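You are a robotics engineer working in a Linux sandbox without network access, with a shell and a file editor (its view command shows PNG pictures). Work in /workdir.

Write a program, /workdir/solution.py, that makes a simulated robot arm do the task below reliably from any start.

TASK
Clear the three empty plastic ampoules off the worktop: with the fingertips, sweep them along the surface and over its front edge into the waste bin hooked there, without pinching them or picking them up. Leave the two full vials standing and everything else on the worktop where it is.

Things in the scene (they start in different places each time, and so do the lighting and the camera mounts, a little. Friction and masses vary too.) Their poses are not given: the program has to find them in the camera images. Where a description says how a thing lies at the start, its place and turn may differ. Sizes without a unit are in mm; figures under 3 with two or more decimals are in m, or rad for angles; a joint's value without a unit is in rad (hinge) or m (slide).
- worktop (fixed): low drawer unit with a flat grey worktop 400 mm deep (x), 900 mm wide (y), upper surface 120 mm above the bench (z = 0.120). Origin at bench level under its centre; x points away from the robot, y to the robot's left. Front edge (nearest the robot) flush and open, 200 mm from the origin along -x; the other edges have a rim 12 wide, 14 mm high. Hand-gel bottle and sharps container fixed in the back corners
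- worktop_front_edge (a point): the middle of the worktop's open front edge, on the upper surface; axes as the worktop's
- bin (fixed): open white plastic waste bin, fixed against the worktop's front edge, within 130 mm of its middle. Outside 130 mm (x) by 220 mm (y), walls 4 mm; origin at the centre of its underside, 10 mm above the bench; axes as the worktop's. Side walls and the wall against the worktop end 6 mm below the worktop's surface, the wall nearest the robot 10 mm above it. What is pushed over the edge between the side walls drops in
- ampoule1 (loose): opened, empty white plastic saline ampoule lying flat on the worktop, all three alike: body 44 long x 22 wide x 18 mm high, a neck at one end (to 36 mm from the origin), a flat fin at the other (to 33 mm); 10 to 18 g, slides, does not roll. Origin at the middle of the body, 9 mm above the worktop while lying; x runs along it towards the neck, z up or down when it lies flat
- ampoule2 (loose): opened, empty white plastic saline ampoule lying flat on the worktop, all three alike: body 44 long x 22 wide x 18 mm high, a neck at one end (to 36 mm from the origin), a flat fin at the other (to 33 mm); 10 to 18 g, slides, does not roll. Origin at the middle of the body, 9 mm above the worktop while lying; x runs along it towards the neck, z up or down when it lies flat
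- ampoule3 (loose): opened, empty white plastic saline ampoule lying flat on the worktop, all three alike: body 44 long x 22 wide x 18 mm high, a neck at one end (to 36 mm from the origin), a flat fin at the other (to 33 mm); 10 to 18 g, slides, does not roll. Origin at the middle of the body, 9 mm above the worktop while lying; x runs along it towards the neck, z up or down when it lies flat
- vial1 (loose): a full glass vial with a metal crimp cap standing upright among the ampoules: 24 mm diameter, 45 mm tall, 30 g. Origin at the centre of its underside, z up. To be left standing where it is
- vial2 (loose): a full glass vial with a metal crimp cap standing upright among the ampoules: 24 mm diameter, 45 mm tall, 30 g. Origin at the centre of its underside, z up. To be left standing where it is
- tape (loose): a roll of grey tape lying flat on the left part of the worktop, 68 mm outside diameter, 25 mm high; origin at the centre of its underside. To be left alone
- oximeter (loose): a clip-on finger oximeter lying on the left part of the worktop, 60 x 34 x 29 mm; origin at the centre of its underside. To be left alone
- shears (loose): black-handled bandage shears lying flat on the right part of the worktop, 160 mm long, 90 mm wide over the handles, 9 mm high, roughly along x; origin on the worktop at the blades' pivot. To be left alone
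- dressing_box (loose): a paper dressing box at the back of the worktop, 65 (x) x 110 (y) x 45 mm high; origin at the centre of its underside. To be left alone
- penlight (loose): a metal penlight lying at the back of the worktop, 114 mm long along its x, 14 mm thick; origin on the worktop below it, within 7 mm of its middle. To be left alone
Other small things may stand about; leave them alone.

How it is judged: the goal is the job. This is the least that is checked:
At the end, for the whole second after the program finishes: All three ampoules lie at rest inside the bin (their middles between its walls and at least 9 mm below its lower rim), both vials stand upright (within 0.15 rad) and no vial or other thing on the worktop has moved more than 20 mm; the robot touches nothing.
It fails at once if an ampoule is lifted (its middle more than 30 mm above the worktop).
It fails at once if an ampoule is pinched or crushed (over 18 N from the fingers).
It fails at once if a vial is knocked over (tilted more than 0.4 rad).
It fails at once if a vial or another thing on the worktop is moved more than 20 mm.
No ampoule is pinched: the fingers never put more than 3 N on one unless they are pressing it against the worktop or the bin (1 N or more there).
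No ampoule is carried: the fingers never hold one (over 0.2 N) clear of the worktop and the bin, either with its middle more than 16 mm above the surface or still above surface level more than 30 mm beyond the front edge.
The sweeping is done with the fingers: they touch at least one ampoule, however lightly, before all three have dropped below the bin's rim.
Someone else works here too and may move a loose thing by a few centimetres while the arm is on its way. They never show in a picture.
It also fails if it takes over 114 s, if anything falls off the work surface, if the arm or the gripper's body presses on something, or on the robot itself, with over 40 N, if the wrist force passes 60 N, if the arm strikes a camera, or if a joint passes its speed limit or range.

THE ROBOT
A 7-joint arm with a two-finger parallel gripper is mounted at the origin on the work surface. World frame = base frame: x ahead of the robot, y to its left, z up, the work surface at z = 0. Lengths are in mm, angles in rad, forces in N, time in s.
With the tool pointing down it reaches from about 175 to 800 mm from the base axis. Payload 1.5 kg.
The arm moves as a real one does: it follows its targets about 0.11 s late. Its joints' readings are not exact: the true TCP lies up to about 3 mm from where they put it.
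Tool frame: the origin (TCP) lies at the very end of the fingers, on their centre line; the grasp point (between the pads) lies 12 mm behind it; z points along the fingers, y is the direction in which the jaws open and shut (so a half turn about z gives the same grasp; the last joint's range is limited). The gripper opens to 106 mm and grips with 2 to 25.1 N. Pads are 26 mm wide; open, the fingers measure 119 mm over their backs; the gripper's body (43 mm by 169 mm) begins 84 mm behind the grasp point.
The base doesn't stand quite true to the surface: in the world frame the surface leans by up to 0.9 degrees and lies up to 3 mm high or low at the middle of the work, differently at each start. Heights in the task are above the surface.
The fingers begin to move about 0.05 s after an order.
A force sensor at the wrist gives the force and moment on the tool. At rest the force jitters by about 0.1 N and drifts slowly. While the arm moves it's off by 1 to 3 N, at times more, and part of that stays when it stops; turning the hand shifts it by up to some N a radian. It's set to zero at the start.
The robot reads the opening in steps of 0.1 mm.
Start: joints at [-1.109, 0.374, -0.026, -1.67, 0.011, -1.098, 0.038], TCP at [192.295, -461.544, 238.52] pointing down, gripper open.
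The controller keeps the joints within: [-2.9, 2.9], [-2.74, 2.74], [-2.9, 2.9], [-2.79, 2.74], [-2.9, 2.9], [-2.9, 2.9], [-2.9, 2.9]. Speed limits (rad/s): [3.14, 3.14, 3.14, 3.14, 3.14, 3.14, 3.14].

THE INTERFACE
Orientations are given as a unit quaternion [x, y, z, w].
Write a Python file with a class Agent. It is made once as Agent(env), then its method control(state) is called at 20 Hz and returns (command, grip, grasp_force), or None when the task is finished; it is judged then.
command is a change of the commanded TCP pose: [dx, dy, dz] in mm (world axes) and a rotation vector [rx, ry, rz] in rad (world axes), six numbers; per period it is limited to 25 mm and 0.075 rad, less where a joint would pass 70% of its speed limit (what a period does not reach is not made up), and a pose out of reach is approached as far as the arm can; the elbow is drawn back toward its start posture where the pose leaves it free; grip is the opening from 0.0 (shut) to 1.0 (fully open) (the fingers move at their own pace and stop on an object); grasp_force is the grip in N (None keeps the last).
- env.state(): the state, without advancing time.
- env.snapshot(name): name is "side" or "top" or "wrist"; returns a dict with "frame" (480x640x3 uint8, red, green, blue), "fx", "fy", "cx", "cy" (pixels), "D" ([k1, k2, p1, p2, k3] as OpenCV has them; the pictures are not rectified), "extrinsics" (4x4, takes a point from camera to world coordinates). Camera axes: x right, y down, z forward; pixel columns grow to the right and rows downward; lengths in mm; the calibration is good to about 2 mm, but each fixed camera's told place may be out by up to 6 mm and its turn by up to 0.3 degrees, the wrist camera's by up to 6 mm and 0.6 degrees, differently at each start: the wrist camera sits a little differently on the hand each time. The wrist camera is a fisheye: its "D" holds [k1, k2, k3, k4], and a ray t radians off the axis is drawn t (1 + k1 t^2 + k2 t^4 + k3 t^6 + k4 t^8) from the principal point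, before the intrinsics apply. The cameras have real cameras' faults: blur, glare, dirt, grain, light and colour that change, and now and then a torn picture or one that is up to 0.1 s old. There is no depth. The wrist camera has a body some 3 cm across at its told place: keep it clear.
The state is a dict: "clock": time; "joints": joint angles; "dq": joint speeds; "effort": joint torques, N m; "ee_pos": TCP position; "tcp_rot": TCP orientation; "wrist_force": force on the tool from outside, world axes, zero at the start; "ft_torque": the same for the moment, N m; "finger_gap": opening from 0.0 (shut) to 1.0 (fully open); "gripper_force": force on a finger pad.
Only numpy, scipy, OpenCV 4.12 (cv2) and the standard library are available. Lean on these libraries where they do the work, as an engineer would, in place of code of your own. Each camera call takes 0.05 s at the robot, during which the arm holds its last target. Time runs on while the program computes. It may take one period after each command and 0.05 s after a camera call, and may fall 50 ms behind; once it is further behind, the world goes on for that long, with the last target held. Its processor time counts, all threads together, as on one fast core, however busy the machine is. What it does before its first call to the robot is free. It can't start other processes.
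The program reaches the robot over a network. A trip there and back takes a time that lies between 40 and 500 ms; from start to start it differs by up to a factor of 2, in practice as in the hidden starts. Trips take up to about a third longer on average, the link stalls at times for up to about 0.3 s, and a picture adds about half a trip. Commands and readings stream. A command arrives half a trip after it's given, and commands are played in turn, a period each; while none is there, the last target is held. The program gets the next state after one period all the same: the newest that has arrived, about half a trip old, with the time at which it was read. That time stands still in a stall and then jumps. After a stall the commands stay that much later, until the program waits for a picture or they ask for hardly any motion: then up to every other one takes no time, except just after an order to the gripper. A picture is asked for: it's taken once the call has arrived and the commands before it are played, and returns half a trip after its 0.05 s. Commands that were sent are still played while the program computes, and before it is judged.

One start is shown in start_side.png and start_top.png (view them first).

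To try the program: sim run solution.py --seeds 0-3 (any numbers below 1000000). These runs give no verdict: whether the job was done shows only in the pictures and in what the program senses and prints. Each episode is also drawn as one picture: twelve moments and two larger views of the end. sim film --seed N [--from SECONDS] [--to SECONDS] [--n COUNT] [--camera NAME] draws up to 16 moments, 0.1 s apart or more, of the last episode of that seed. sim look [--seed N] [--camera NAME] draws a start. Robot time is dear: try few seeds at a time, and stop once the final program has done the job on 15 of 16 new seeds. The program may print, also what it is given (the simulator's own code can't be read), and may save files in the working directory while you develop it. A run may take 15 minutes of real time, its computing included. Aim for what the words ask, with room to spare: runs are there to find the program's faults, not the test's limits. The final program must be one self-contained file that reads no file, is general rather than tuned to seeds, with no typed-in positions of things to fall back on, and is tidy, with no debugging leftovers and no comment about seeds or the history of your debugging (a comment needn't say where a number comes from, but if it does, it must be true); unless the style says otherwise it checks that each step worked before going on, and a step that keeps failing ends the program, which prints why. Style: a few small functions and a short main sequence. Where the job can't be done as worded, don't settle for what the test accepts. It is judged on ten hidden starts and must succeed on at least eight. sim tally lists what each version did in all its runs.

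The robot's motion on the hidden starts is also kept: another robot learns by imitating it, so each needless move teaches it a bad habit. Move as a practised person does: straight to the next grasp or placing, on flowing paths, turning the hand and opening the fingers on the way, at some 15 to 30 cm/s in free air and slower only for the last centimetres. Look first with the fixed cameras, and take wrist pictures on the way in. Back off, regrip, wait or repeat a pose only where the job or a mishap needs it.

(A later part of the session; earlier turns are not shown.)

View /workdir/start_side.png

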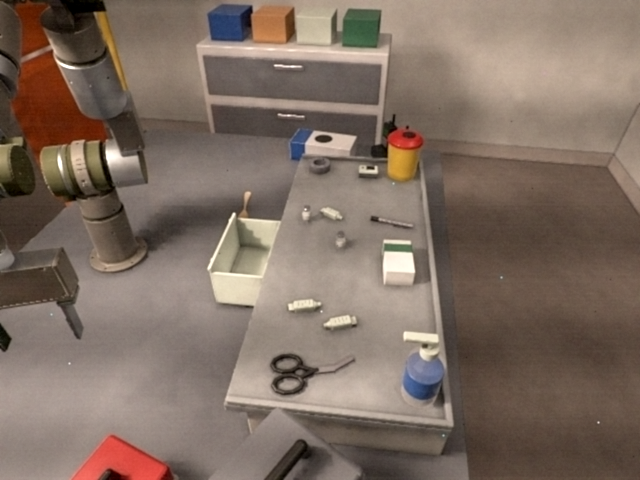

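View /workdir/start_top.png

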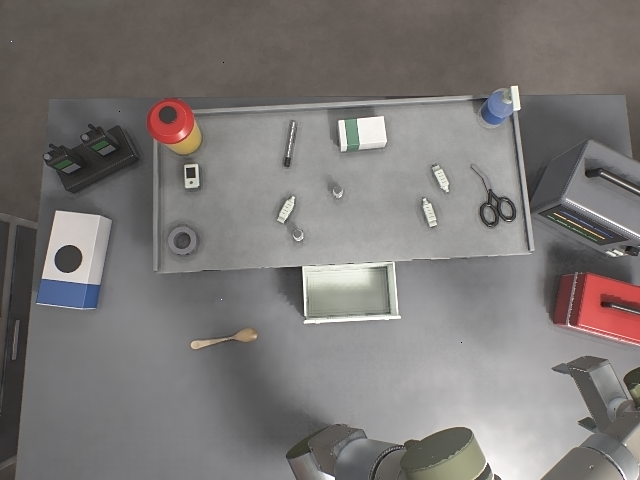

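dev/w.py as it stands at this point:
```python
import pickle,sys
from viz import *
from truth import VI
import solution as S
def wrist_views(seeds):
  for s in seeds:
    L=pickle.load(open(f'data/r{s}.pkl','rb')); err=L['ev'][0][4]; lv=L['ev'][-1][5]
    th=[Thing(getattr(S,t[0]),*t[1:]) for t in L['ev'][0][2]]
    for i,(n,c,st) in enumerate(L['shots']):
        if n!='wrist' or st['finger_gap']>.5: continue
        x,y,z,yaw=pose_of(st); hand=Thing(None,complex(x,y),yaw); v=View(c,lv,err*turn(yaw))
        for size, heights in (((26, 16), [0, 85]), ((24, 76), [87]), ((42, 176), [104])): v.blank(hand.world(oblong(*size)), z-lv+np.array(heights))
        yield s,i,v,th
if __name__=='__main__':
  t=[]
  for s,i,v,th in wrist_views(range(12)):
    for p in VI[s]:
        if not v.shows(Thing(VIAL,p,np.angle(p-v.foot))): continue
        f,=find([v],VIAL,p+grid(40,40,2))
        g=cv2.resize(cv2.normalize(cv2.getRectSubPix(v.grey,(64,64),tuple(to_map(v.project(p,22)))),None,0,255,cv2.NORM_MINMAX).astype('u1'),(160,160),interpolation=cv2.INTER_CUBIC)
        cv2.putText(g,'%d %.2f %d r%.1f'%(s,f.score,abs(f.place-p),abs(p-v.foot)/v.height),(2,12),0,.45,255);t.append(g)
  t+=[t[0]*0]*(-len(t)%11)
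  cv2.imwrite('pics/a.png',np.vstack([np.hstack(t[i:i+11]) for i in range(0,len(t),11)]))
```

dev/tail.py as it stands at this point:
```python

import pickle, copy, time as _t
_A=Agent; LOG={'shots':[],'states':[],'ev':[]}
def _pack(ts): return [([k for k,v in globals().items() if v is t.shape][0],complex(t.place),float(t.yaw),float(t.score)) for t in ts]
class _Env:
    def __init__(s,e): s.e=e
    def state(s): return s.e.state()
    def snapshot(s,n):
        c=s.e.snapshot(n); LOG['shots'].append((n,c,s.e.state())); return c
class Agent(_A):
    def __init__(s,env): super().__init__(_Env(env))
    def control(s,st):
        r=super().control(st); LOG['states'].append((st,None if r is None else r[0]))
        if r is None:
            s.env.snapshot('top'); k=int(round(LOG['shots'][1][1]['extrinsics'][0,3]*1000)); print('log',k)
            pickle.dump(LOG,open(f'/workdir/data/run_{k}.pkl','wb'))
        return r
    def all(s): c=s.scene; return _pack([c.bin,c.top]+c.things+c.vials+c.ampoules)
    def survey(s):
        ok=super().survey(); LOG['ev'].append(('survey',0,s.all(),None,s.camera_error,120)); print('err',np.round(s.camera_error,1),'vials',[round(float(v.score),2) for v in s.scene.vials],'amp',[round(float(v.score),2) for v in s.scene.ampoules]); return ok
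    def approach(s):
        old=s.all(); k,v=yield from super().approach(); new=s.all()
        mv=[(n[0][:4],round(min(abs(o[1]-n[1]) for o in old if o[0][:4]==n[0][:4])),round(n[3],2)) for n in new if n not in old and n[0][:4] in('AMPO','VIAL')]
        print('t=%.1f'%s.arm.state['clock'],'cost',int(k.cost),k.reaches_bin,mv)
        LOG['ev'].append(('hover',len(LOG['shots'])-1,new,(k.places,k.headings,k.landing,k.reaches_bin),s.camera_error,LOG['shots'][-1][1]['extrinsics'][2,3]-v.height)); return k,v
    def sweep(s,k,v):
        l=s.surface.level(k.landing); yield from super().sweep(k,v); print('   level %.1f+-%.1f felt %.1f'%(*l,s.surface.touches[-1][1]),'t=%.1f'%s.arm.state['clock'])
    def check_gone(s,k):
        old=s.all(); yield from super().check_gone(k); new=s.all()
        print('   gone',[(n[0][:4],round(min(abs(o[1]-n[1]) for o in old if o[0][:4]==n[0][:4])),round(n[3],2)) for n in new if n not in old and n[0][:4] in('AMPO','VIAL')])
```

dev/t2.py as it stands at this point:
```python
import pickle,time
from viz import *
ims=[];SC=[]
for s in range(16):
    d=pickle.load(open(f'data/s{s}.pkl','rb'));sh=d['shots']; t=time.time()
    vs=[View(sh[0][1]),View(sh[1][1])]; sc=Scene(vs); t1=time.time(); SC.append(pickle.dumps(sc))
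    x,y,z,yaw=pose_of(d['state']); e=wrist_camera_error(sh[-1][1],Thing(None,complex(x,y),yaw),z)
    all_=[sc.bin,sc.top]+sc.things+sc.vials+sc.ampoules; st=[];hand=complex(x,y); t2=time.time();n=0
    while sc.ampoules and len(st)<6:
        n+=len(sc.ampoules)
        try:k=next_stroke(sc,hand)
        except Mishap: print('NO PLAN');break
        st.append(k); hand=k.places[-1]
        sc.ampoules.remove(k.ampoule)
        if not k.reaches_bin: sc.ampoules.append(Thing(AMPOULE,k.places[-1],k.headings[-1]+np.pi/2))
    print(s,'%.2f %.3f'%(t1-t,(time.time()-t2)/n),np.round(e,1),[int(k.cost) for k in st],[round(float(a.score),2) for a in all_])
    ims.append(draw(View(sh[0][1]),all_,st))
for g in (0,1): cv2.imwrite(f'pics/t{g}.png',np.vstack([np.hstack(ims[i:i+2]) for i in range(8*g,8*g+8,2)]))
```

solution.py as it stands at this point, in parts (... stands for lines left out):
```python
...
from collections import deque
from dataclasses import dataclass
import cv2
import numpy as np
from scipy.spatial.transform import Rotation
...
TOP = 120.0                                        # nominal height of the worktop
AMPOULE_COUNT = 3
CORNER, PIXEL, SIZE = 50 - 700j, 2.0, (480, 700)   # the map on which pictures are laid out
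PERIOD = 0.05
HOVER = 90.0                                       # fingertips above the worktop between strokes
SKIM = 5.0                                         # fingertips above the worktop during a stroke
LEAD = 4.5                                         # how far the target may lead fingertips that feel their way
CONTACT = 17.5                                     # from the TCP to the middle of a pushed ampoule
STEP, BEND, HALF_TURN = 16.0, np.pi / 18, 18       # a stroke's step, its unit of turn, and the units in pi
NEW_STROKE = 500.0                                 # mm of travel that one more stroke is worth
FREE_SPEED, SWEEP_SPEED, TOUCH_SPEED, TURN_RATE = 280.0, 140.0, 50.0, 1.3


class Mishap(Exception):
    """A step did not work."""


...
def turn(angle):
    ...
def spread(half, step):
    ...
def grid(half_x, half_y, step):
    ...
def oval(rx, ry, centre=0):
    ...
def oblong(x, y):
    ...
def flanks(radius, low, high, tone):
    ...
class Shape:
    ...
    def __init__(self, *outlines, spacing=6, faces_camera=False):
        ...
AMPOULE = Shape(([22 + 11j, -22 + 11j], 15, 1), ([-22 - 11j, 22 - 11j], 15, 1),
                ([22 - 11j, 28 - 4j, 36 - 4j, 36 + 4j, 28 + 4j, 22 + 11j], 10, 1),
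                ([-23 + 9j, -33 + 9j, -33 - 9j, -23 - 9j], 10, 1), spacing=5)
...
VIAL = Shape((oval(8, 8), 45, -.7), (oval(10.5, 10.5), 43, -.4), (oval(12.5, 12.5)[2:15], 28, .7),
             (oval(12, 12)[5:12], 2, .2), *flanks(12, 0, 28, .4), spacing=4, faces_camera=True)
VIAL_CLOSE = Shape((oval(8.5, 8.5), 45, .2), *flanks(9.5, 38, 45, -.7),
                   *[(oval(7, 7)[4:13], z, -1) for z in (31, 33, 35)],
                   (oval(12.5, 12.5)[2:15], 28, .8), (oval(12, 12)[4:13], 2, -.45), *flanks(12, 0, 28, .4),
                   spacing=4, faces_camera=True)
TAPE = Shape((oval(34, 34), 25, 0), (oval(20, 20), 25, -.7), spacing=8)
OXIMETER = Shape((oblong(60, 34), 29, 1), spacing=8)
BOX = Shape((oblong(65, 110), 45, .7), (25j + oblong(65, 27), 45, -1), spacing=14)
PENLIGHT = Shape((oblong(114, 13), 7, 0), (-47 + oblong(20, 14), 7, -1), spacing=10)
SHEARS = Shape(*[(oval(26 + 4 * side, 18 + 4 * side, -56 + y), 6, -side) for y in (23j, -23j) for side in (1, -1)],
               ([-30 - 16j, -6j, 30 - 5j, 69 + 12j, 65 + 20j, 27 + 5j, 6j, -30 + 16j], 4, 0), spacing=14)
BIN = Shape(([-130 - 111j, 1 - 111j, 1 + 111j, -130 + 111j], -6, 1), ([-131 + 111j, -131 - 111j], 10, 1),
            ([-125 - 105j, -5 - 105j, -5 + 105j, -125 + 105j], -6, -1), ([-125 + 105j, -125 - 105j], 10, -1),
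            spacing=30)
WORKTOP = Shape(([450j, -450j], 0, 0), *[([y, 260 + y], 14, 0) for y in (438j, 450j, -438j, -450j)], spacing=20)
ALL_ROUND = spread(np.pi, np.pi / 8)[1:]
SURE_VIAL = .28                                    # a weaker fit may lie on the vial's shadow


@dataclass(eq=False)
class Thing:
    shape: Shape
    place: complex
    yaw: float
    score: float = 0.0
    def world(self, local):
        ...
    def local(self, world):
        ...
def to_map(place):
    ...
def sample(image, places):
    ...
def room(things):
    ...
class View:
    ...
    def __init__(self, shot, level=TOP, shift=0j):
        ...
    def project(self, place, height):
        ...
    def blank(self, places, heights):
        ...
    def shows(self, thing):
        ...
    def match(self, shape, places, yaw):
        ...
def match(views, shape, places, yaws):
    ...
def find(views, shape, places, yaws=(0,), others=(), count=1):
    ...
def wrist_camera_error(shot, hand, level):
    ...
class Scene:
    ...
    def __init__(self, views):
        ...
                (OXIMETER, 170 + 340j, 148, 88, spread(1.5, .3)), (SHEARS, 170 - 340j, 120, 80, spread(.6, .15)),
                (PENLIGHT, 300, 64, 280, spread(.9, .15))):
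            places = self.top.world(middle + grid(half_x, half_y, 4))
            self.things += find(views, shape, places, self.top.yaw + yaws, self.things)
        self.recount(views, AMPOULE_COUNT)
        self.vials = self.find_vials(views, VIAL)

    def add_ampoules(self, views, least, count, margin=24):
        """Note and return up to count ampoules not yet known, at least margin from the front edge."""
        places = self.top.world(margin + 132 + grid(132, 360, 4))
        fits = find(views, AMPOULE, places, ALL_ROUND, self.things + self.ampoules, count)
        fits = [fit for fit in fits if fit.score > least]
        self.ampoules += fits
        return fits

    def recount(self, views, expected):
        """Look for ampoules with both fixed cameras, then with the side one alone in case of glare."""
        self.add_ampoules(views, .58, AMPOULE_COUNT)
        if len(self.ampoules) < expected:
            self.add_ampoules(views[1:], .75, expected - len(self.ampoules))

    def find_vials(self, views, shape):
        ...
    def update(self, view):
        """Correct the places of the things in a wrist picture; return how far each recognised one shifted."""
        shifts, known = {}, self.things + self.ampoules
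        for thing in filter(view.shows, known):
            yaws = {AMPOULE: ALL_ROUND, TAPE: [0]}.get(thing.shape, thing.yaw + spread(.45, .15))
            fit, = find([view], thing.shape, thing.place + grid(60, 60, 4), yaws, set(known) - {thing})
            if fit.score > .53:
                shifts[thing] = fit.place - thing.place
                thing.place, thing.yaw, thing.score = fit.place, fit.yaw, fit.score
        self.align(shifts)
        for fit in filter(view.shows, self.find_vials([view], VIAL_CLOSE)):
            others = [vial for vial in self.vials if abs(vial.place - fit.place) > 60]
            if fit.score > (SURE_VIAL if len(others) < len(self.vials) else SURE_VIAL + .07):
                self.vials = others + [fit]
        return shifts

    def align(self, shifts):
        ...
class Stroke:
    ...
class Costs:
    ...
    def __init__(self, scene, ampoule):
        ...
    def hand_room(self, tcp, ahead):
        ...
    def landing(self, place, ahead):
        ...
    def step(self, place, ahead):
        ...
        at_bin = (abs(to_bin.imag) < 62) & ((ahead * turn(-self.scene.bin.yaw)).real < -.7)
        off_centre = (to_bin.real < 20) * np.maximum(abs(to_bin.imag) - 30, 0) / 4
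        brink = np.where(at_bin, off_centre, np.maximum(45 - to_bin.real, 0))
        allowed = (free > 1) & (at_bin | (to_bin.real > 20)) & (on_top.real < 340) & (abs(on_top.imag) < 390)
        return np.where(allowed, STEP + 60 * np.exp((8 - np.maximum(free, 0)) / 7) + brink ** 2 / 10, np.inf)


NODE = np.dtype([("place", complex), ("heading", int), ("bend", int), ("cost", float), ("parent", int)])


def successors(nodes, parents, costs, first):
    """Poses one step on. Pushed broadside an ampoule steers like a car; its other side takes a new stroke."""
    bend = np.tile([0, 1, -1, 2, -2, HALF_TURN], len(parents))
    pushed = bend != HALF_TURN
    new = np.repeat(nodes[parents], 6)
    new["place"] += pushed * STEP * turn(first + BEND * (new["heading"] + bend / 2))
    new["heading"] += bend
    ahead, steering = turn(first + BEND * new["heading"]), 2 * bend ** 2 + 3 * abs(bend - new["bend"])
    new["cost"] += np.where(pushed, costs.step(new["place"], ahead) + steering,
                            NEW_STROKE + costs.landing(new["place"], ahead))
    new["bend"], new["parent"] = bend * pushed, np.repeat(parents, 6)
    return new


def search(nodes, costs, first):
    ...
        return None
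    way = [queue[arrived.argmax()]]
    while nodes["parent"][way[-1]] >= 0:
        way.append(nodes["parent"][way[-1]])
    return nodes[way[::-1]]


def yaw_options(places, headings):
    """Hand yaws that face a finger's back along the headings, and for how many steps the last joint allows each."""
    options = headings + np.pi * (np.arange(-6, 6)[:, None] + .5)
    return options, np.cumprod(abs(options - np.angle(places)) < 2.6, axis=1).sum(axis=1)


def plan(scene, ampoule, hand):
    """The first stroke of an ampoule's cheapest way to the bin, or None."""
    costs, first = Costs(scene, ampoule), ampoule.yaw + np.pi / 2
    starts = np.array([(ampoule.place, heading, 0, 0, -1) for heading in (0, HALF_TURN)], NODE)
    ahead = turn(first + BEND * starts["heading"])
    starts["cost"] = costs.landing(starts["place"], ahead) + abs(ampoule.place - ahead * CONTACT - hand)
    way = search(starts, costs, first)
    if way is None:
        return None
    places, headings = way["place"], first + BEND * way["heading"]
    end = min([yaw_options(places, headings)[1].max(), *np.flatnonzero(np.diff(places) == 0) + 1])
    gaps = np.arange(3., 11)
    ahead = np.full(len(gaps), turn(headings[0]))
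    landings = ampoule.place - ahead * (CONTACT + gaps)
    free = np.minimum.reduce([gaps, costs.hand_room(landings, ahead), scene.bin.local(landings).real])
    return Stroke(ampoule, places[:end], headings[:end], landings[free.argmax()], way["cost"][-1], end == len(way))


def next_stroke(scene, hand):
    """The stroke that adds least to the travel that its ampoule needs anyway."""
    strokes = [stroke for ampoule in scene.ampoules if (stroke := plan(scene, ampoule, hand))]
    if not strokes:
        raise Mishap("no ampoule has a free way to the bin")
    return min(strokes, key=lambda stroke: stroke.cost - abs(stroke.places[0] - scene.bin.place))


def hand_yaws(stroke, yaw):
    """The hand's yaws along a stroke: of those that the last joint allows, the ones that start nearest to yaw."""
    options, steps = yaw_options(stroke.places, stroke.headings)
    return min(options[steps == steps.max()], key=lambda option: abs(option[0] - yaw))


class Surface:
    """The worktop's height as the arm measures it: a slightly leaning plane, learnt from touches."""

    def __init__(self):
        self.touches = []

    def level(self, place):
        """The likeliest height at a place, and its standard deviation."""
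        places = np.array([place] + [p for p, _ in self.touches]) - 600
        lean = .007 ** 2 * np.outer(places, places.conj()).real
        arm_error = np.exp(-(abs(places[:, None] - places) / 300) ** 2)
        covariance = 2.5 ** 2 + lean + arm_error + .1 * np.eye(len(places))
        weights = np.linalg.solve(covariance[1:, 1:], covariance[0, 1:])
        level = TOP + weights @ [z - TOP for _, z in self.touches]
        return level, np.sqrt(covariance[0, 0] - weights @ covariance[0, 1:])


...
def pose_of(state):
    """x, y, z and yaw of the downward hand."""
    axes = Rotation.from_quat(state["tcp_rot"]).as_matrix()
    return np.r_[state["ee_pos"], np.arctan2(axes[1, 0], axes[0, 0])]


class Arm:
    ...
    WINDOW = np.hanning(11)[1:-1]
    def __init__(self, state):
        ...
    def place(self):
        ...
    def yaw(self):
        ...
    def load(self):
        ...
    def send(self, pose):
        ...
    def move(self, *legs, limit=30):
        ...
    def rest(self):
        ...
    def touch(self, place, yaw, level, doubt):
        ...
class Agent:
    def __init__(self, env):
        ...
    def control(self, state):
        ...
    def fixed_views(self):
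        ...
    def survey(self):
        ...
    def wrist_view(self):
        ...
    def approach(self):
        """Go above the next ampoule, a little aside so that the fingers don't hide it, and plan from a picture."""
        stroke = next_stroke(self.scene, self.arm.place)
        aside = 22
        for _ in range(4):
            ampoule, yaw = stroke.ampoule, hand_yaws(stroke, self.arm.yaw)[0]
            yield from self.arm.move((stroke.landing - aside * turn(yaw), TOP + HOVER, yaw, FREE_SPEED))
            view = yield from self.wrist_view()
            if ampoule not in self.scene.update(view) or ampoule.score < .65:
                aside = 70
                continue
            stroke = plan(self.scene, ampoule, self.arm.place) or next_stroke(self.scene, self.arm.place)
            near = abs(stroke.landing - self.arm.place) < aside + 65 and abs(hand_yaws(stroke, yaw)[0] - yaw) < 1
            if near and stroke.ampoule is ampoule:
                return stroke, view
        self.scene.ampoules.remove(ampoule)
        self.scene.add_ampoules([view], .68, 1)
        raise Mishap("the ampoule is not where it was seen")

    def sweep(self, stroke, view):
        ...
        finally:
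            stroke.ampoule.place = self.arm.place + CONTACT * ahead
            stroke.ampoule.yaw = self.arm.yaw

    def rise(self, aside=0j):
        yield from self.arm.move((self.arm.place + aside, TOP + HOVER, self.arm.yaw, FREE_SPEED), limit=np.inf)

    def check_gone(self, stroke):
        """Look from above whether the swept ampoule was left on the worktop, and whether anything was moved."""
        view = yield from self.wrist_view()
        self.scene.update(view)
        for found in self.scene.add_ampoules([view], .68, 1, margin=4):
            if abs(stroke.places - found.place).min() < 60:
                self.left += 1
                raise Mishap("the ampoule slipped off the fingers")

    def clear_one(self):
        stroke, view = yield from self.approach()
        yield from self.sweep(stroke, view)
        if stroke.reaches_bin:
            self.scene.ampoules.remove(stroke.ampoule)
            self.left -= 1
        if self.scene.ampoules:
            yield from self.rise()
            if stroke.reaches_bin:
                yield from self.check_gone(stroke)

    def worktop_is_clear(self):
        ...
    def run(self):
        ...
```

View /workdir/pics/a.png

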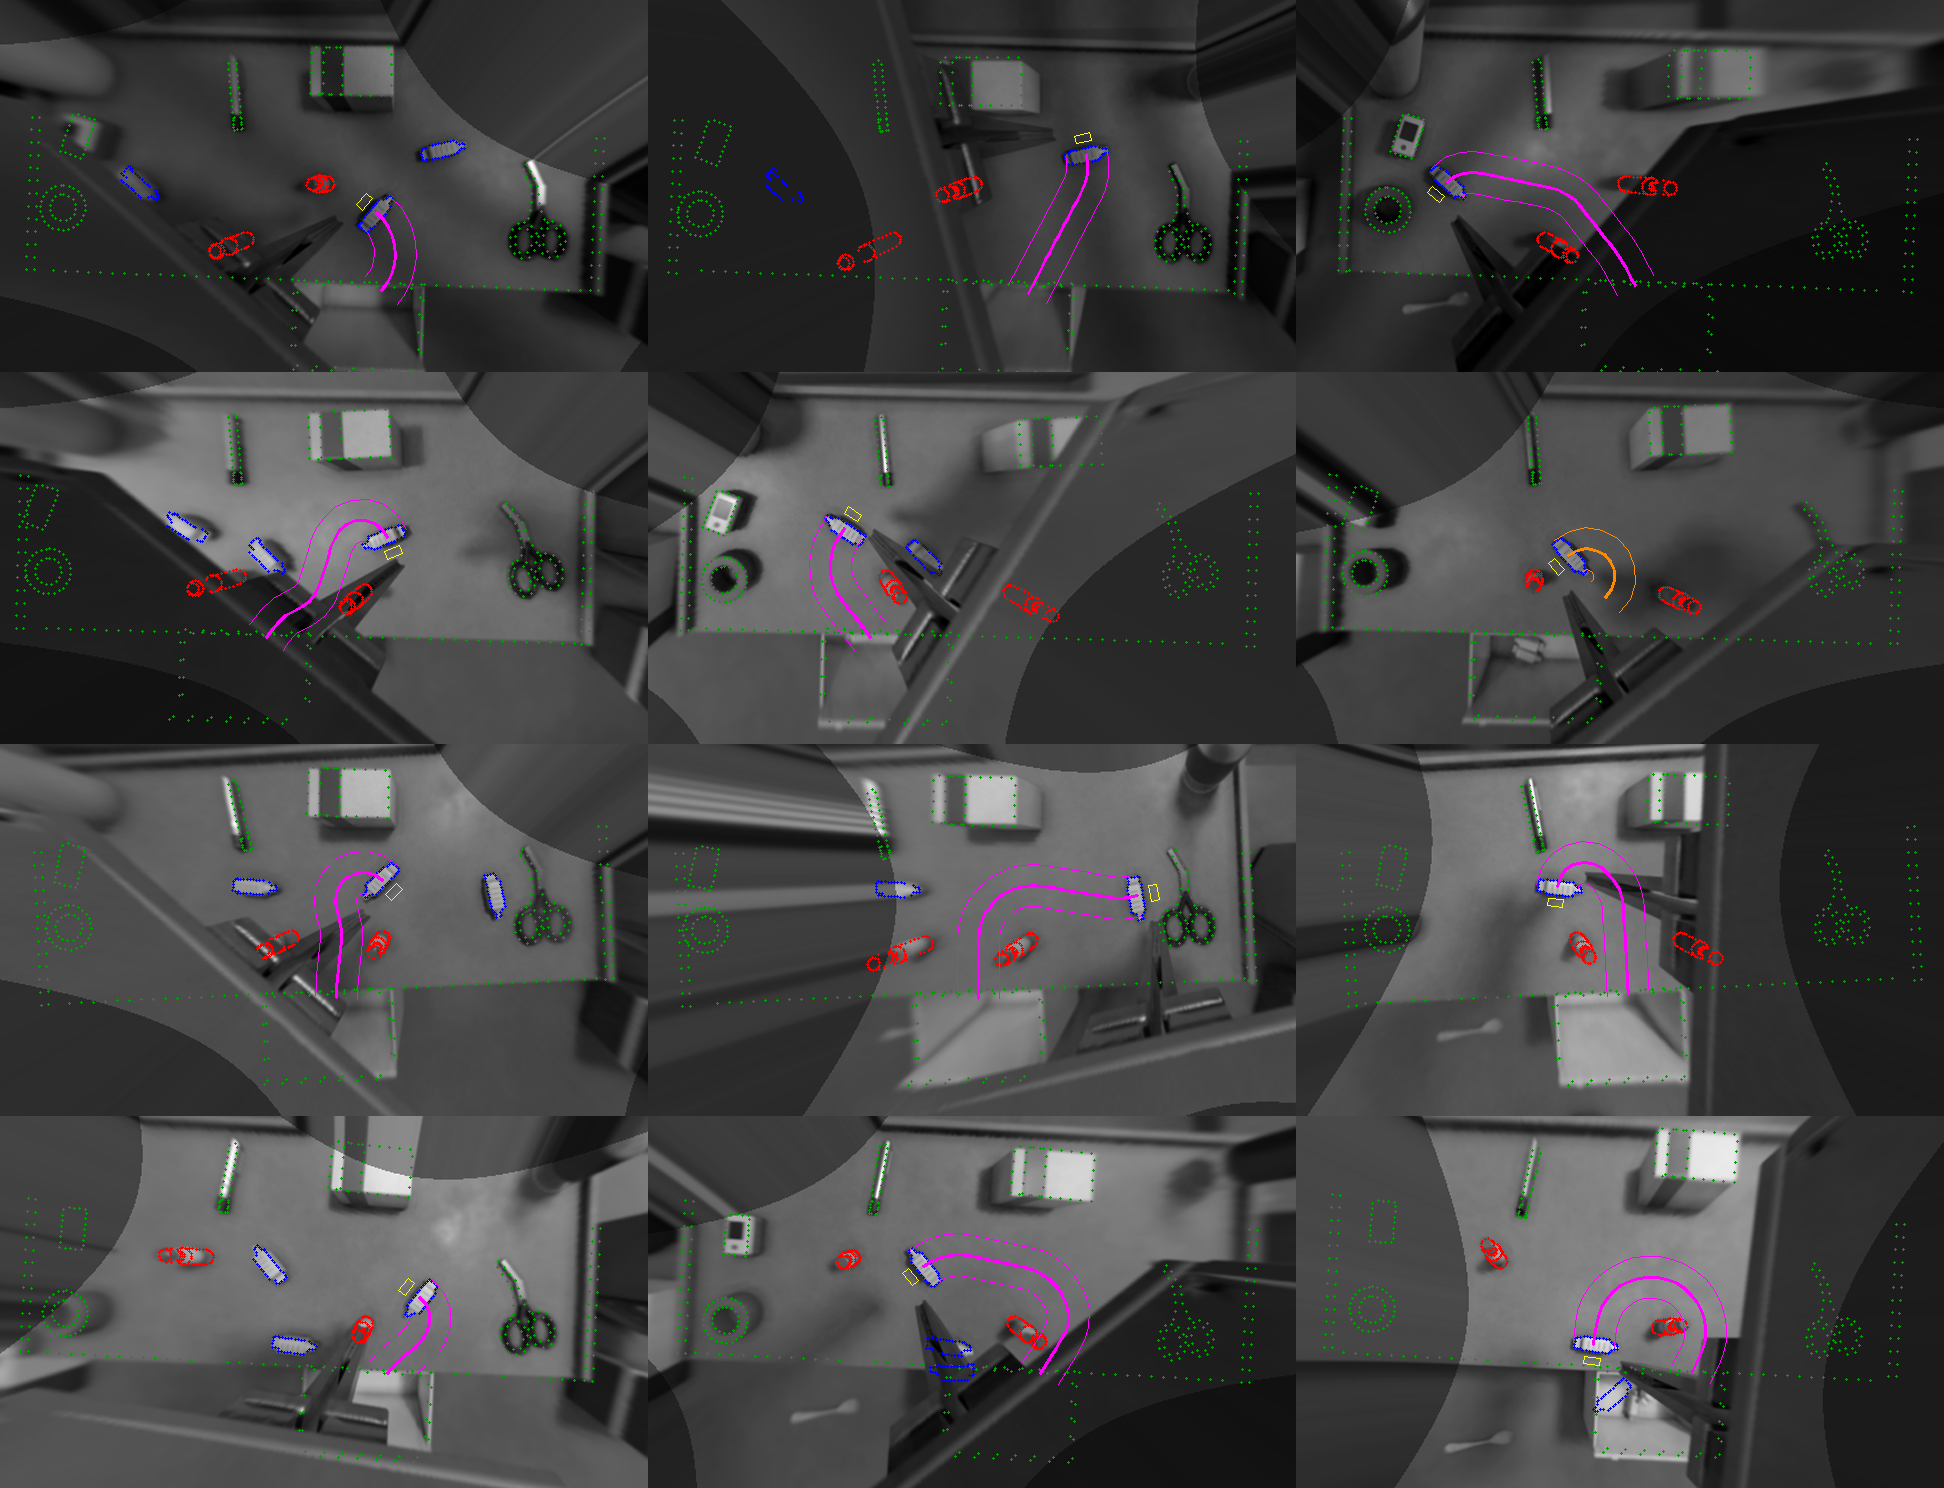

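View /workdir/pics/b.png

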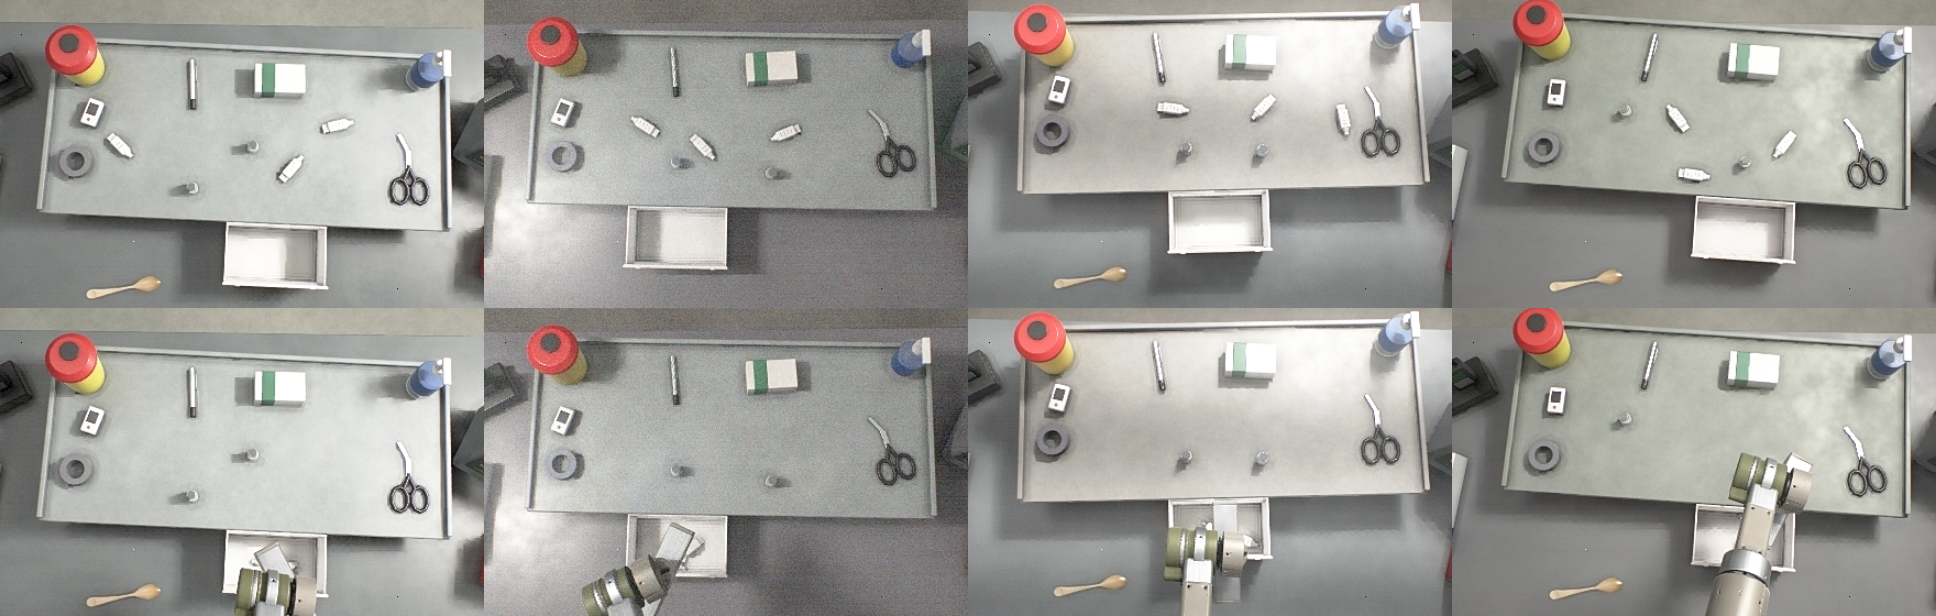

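```bash
cd /workdir; cat > dev/w4.py <<'E'
from w import *
import copy
E=[]
for s in range(16):
    L=pickle.load(open(f'data/r{s}.pkl','rb'))
    for st,_ in L['states']:
        x,y,z,yaw=pose_of(st); r=np.arctan2(y,x)-yaw
        if z<135 and 1.5<abs(r)<3: E.append((st['joints'][6]-r)*np.sign(r))
print('q7 excess',np.percentile(E,[0,50,100]))
F=[]
for s,i,v,th in wrist_views(range(12)):
    sc=Scene.__new__(Scene); sc.bin,sc.top=th[:2]; sc.aligned=True; sc.things=[copy.copy(t) for t in th[2:7]]; sc.ampoules=[copy.copy(t) for t in th if t.shape is AMPOULE]; sc.vials=[]
    sc.update(v); f,=sc.add_ampoules([v],-1,1); F.append((round(float(f.score),2),s,complex(np.round(sc.top.local(f.place)))))
print(sorted(F,key=lambda f:-f[0])[:10])
E
python3 dev/w4.py
```

```text
q7 excess [-0.31774762 -0.11926873  0.15220057]
[(0.67, 0, (82-120j)), (0.66, 5, (32-74j)), (0.65, 7, (202-218j)), (0.65, 10, (288+365j)), (0.6, 10, (55+97j)), (0.58, 2, (73+345j)), (0.58, 11, (158+340j)), (0.57, 2, (33+208j)), (0.56, 11, (213-207j)), (0.55, 7, (192-193j))]
```

```bash
cd /workdir; python3 - <<'E'
s=open('solution.py').read()
def R(a,b):
    global s
    assert s.count(a)==1,a
    s=s.replace(a,b)
def B(a,b,new):
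    global s
    s=s[:s.index(a)]+new+s[s.index(b):]
B("def yaw_options","def plan(","")
B("def hand_yaws","class Surface",'''def hand_yaws(stroke, yaw):
    """Hand yaws that face a finger's back along the stroke, within the last joint's range and nearest to yaw."""
    options = stroke.headings + np.pi * (np.arange(-6, 6)[:, None] + .5)
    beyond = np.maximum(abs(options - np.angle(stroke.places)).max(axis=1) - HAND_RANGE, 0)
    return options[np.argmin(1000 * beyond + abs(options[:, 0] - yaw))]


''')
R('''    end = min([yaw_options(places, headings)[1].max(), *np.flatnonzero(np.diff(places) == 0) + 1])
''','''    end = min([len(way), *np.flatnonzero(np.diff(places) == 0) + 1])
''')
R('''("bend", int), ("cost", float), ("parent", int)])
''','''("bend", int), ("barred", int), ("cost", float), ("parent", int)])


def barred(place, ahead):
    """Which finger's back (bit 1 or 2) the last joint cannot turn to face ahead."""
    across = (ahead / place * abs(place)).imag
    return (across > -np.cos(HAND_RANGE)) + 2 * (across < np.cos(HAND_RANGE))
''')
R('''np.repeat(parents, 6)
    return new
''','''np.repeat(parents, 6)
    new["barred"] = new["barred"] * pushed | barred(new["place"], ahead)
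    return new[new["barred"] < 3]
''')
R("heading, 0, 0, -1)","heading, 0, 0, 0, -1)")
R('''    starts["cost"] =''','''    starts["barred"] = barred(starts["place"], ahead)
    starts["cost"] =''')
R('''FREE_SPEED, SWEEP''','''HAND_RANGE = 2.65                                  # usable turn of the hand either way from pointing outward
FREE_SPEED, SWEEP''')
R('''lie on the vial's shadow
''','''lie on the vial's shadow
SURE_AMPOULE = .73                                 # in a single picture a weaker fit may be a vial or a rim
''')
R('''count, margin=24):
        """Note and return up to count ampoules not yet known, at least margin from the front edge."""
        places = self.top.world(margin + 132 + grid''','''count):
        """Note and return up to count ampoules not yet known."""
        places = self.top.world(156 + grid''')
R("views[1:], .75,","views[1:], SURE_AMPOULE,")
R("set(known) - {thing})\n            if fit.score > .53:","set(known) - {thing})\n            if fit.score > (SURE_AMPOULE if thing.shape is AMPOULE else .53) and self.top.local(fit.place).real > 0:")
R(" or ampoule.score < .65:",":")
R("add_ampoules([view], .68, 1)","add_ampoules([view], SURE_AMPOULE, 1)")
R('''        for found in self.scene.add_ampoules([view], .68, 1, margin=4):
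            if abs(stroke.places - found.place).min() < 60:
                self.left += 1
                raise Mishap("the ampoule slipped off the fingers")
''','''        if self.scene.add_ampoules([view], SURE_AMPOULE, 1) and len(self.scene.ampoules) > self.left:
            self.left += 1
            raise Mishap("the ampoule slipped off the fingers")
''')
R("def check_gone(self, stroke)","def check_gone(self)")
R("self.check_gone(stroke)","self.check_gone()")
open('solution.py','w').write(s)
s=open('dev/tail0.py').read().replace("check_gone(s,k)","check_gone(s)").replace("check_gone(k)","check_gone()")
open('dev/tail0.py','w').write(s);open('dev/tail.py','w').write(s)
s=open('dev/syn.py').read().replace("st.append(k);","st.append(k); assert abs(hand_yaws(k,0)-np.angle(k.places)).max()<2.66;")
open('dev/syn.py','w').write(s)
E
python3 dev/syn.py; python3 dev/t2.py | cut -c1-50;  awk 'length>120' solution.py; sed -n '/^class Agent/,$p' solution.py
```

```text
0 21 150 [0.17141891 0.64286958 3.88802648] [ 7.55501366  8.83504622 12.70473385 24.49193668]
0 1.72 0.102 (6+2.5j) [1015, 272, 516] [0.7, 0.8, 
1 1.66 0.124 (4.5-4.3j) [1038, 527, 763] [0.75, 0.
2 1.35 0.104 (5.5+2.5j) [773, 470, 949] [0.88, 0.7
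3 2.45 0.126 (2+1j) [753, 489, 526] [0.62, 0.86, 0
4 1.51 0.165 -2.3j [878, 508, 711] [0.75, 0.81, 0.
5 1.51 0.068 (-3.8+2.5j) [683, 269, 409] [0.7, 0.6
6 1.51 0.091 (3.5+1.3j) [891, 484, 603] [0.66, 0.6
7 1.52 0.081 (2.5-1.3j) [729, 519, 576] [0.7, 0.88
8 1.06 0.205 (4-2j) [937, 550, 718] [0.86, 0.78, 0
9 1.41 0.207 (2.3+2.5j) [957, 368, 616] [0.44, 0.5
10 0.85 0.065 (3.5-3.3j) [642, 415, 462] [0.67, 0.
11 1.34 0.112 (5+2j) [805, 306, 699] [0.47, 0.64, 
12 1.33 0.135 (0.8-1j) [707, 534, 916] [0.71, 0.82
13 1.33 0.098 (5.7+6.3j) [1066, 501, 578] [0.62, 0
14 1.45 0.159 (5.5+2.5j) [1036, 880, 790] [0.53, 0
15 1.27 0.217 (5-2.5j) [760, 752, 701] [0.77, 0.84
NODE = np.dtype([("place", complex), ("heading", int), ("bend", int), ("barred", int), ("cost", float), ("parent", int)])
class Agent:
    def __init__(self, env):
        self.env, self.arm, self.surface = env, Arm(env.state()), Surface()
        self.scene, self.camera_error, self.left = None, 0j, AMPOULE_COUNT
        self.script = self.run()

    def control(self, state):
        self.arm.state = state
        return next(self.script, None)

    def fixed_views(self):
        return [View(self.env.snapshot(name)) for name in ("top", "side")]

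    def survey(self):
        """Find everything with the fixed cameras and check the wrist camera's mount; return whether that worked."""
        x, y, z, yaw = pose_of(self.arm.state)
        self.camera_error = wrist_camera_error(self.env.snapshot("wrist"), Thing(None, complex(x, y), yaw), z)
        for _ in range(4):
            self.scene = Scene(self.fixed_views())
            if self.scene.bin.score > .3 and len(self.scene.ampoules) == AMPOULE_COUNT:
                break
        return self.scene.bin.score > .3 and len(self.scene.ampoules) > 0

    def wrist_view(self):
        """Come to rest and take a wrist picture, with the fingers, their slides and the gripper's body blanked out."""
        yield from self.arm.rest()
        shot = self.env.snapshot("wrist")
        self.arm = Arm(self.env.state())
        hand, level = Thing(None, self.arm.place, self.arm.yaw), self.surface.level(self.arm.place)[0]
        view = View(shot, level, self.camera_error * turn(hand.yaw))
        for size, heights in (((26, 16), [0, 85]), ((24, 76), [87]), ((42, 176), [104])):
            view.blank(hand.world(oblong(*size)), self.arm.state["ee_pos"][2] - level + np.array(heights))
        return view

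    def approach(self):
        """Go above the next ampoule, a little aside so that the fingers don't hide it, and plan from a picture."""
        stroke = next_stroke(self.scene, self.arm.place)
        aside = 22
        for _ in range(4):
            ampoule, yaw = stroke.ampoule, hand_yaws(stroke, self.arm.yaw)[0]
            yield from self.arm.move((stroke.landing - aside * turn(yaw), TOP + HOVER, yaw, FREE_SPEED))
            view = yield from self.wrist_view()
            if ampoule not in self.scene.update(view):
                aside = 70
                continue
            stroke = plan(self.scene, ampoule, self.arm.place) or next_stroke(self.scene, self.arm.place)
            near = abs(stroke.landing - self.arm.place) < aside + 65 and abs(hand_yaws(stroke, yaw)[0] - yaw) < 1
            if near and stroke.ampoule is ampoule:
                return stroke, view
        self.scene.ampoules.remove(ampoule)
        self.scene.add_ampoules([view], SURE_AMPOULE, 1)
        raise Mishap("the ampoule is not where it was seen")

    def sweep(self, stroke, view):
        """Come down behind the ampoule and push it along the stroke, over the edge if that is where it leads."""
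        yaws, ahead = hand_yaws(stroke, self.arm.yaw), turn(stroke.headings[-1])
        level, doubt = self.surface.level(stroke.landing)
        felt = yield from self.arm.touch(stroke.landing, yaws[0], level, doubt)
        self.surface.touches.append((stroke.landing, felt))
        parallax = (stroke.places[0] - view.foot) * (level - felt) / view.height
        path = stroke.places + parallax - CONTACT * turn(stroke.headings)
        legs = [(place, self.surface.level(place)[0] + SKIM, yaw, SWEEP_SPEED if i else TOUCH_SPEED)
                for i, (place, yaw) in enumerate(zip(path, yaws))]
        if stroke.reaches_bin:
            beyond = (self.scene.bin.local(path[-1]).real + 12) / -np.cos(stroke.headings[-1] - self.scene.bin.yaw)
            legs.append((path[-1] + beyond * ahead, *legs[-1][1:]))
        else:
            legs.append((path[-1] - 4 * ahead, *legs[-1][1:3], TOUCH_SPEED / 3))
        yield from self.arm.move((stroke.landing, felt + SKIM, yaws[0], TOUCH_SPEED), limit=np.inf)
        try:
            yield from self.arm.move(*legs)
        finally:
            stroke.ampoule.place = self.arm.place + CONTACT * ahead
            stroke.ampoule.yaw = self.arm.yaw

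    def rise(self, aside=0j):
        yield from self.arm.move((self.arm.place + aside, TOP + HOVER, self.arm.yaw, FREE_SPEED), limit=np.inf)

    def check_gone(self):
        """Look from above whether the swept ampoule was left on the worktop, and whether anything was moved."""
        view = yield from self.wrist_view()
        self.scene.update(view)
        if self.scene.add_ampoules([view], SURE_AMPOULE, 1) and len(self.scene.ampoules) > self.left:
            self.left += 1
            raise Mishap("the ampoule slipped off the fingers")

    def clear_one(self):
        stroke, view = yield from self.approach()
        yield from self.sweep(stroke, view)
        if stroke.reaches_bin:
            self.scene.ampoules.remove(stroke.ampoule)
            self.left -= 1
        if self.scene.ampoules:
            yield from self.rise()
            if stroke.reaches_bin:
                yield from self.check_gone()

    def worktop_is_clear(self):
        """Draw the hand out of the fixed cameras' way and look for ampoules."""
        yield from self.rise(self.scene.bin.world(-110) - self.arm.place)
        yield from self.arm.rest()
        self.scene.recount(self.fixed_views(), self.left)
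        return not self.scene.ampoules

    def run(self):
        if not self.survey():
            return print("Stopped: the bin or the ampoules cannot be seen")
        mishaps = 0
        while self.scene.ampoules or not (yield from self.worktop_is_clear()):
            if mishaps > 3 or self.arm.state["clock"] > 90:
                return print("Stopped: too many mishaps" if mishaps > 3 else "Stopped: out of time")
            try:
                yield from self.clear_one()
            except Mishap as mishap:
                print("Mishap:", mishap)
                mishaps += 1
                yield from self.rise()
                yield from self.arm.rest()
        print("Done: the worktop is clear" if self.left <= 0 else f"Stopped: {self.left} ampoule(s) cannot be found")
```

```bash
cd /workdir; python3 - <<'E'
s=open('solution.py').read()
def R(a,b):
    global s
    assert s.count(a)==1,a
    s=s.replace(a,b)
R('''    """x, y, z and yaw of the downward hand."""
    axes = Rotation.from_quat(state["tcp_rot"]).as_matrix()
    return np.r_[state["ee_pos"], np.arctan2(axes[1, 0], axes[0, 0])]
''','''    """x, y, z and yaw of the downward hand, the yaw within half a turn of pointing outward."""
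    outward = complex(*state["ee_pos"][:2])
    facing = complex(*Rotation.from_quat(state["tcp_rot"]).as_matrix()[:2, 0])
    return np.r_[state["ee_pos"], np.angle(outward) + np.angle(facing / outward)]
''')
R('''("barred", int), ("cost", float), ("parent", int)])''','''("barred", int),
                 ("cost", float), ("parent", int)])''')
R('''    def __init__(self):
        self.touches = []
''','''    def __init__(self, middle):
        self.middle, self.touches = middle, []
''')
R("self.touches]) - 600","self.touches]) - self.middle")
R('''        self.env, self.arm, self.surface = env, Arm(env.state()), Surface()
        self.scene, self.camera_error, self.left = None, 0j, AMPOULE_COUNT
''','''        self.env, self.arm = env, Arm(env.state())
        self.scene = self.surface = self.camera_error = None
        self.left = AMPOULE_COUNT
''')
R('''                break
        return self.scene.bin''','''                break
        self.surface = Surface(self.scene.top.world(150))
        return self.scene.bin''')
R('''        self.arm = Arm(self.env.state())
''','''        self.arm = Arm(self.env.state())  # at rest: re-read the pose and the force sensor's zero
''')
R('''        finally:
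''','''        finally:  # if it is not in the bin, the ampoule lies where the fingers stopped
''')
R('''    def clear_one(self):
''','''    def one_stroke(self):
''')
R("self.clear_one()","self.one_stroke()")
R('''    def control(self, state):''','''    def control(self, state):''')
open('solution.py','w').write(s)
E
python3 - <<'E'
import pickle,numpy as np
out=[]
for s in range(16):
    L=pickle.load(open(f'/workdir/data/r{s}.pkl','rb')); t=np.array([a['clock'] for a,_ in L['states']]); c=np.cumsum([np.zeros(6) if b is None else b for _,b in L['states']],0)
    o=[]
    for n,sh,st in L['shots']:
        if n=='wrist' and st['finger_gap']<.5:
            i=np.argmin(np.linalg.norm(c[:,:3]+[192.3,-461.5,238.5]-st['ee_pos'],axis=1)+1e3*((t>st['clock']-.01)|(t<st['clock']-1.2)))
            i=np.flatnonzero((t<st['clock']-.15))[-1]+0
            o.append(np.abs(st['dq']).max())
    out+=o
print(np.percentile(out,[50,90,100]))
E
python3 -m pyflakes solution.py 2>/dev/null; awk 'length>120' solution.py; wc -l solution.py; sim run solution.py --seeds 100-103
```

```text
[0.01193094 0.03110252 0.04452714]
631 solution.py
seed 100: ran (28.39 s, 1.18 s of it while the program computed)
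  peaks (forces smoothed over 0.04 s; joint_speed as a share of its limit): {'wrist_N': 11.79, 'joint_speed': 0.38}
  printed:
    Done: the worktop is clear
seed 101: ran (31.47 s, 1.49 s of it while the program computed)
  peaks (forces smoothed over 0.04 s; joint_speed as a share of its limit): {'wrist_N': 18.99, 'joint_speed': 0.41}
  printed:
    Done: the worktop is clear
seed 102: ran (29.6 s, 1.27 s of it while the program computed)
  peaks (forces smoothed over 0.04 s; joint_speed as a share of its limit): {'wrist_N': 16.68, 'joint_speed': 0.36}
  printed:
    Done: the worktop is clear
seed 103: ran (29.1 s, 1.68 s of it while the program computed)
  peaks (forces smoothed over 0.04 s; joint_speed as a share of its limit): {'wrist_N': 14.04, 'joint_speed': 0.39}
  printed:
    Done: the worktop is clear
seed 100 drawn, picture: /workdir/pics/film_42_100.png
seed 101 drawn, picture: /workdir/pics/film_42_101.png
seed 102 drawn, picture: /workdir/pics/film_42_102.png
seed 103 drawn, picture: /workdir/pics/film_42_103.png
4 run
```

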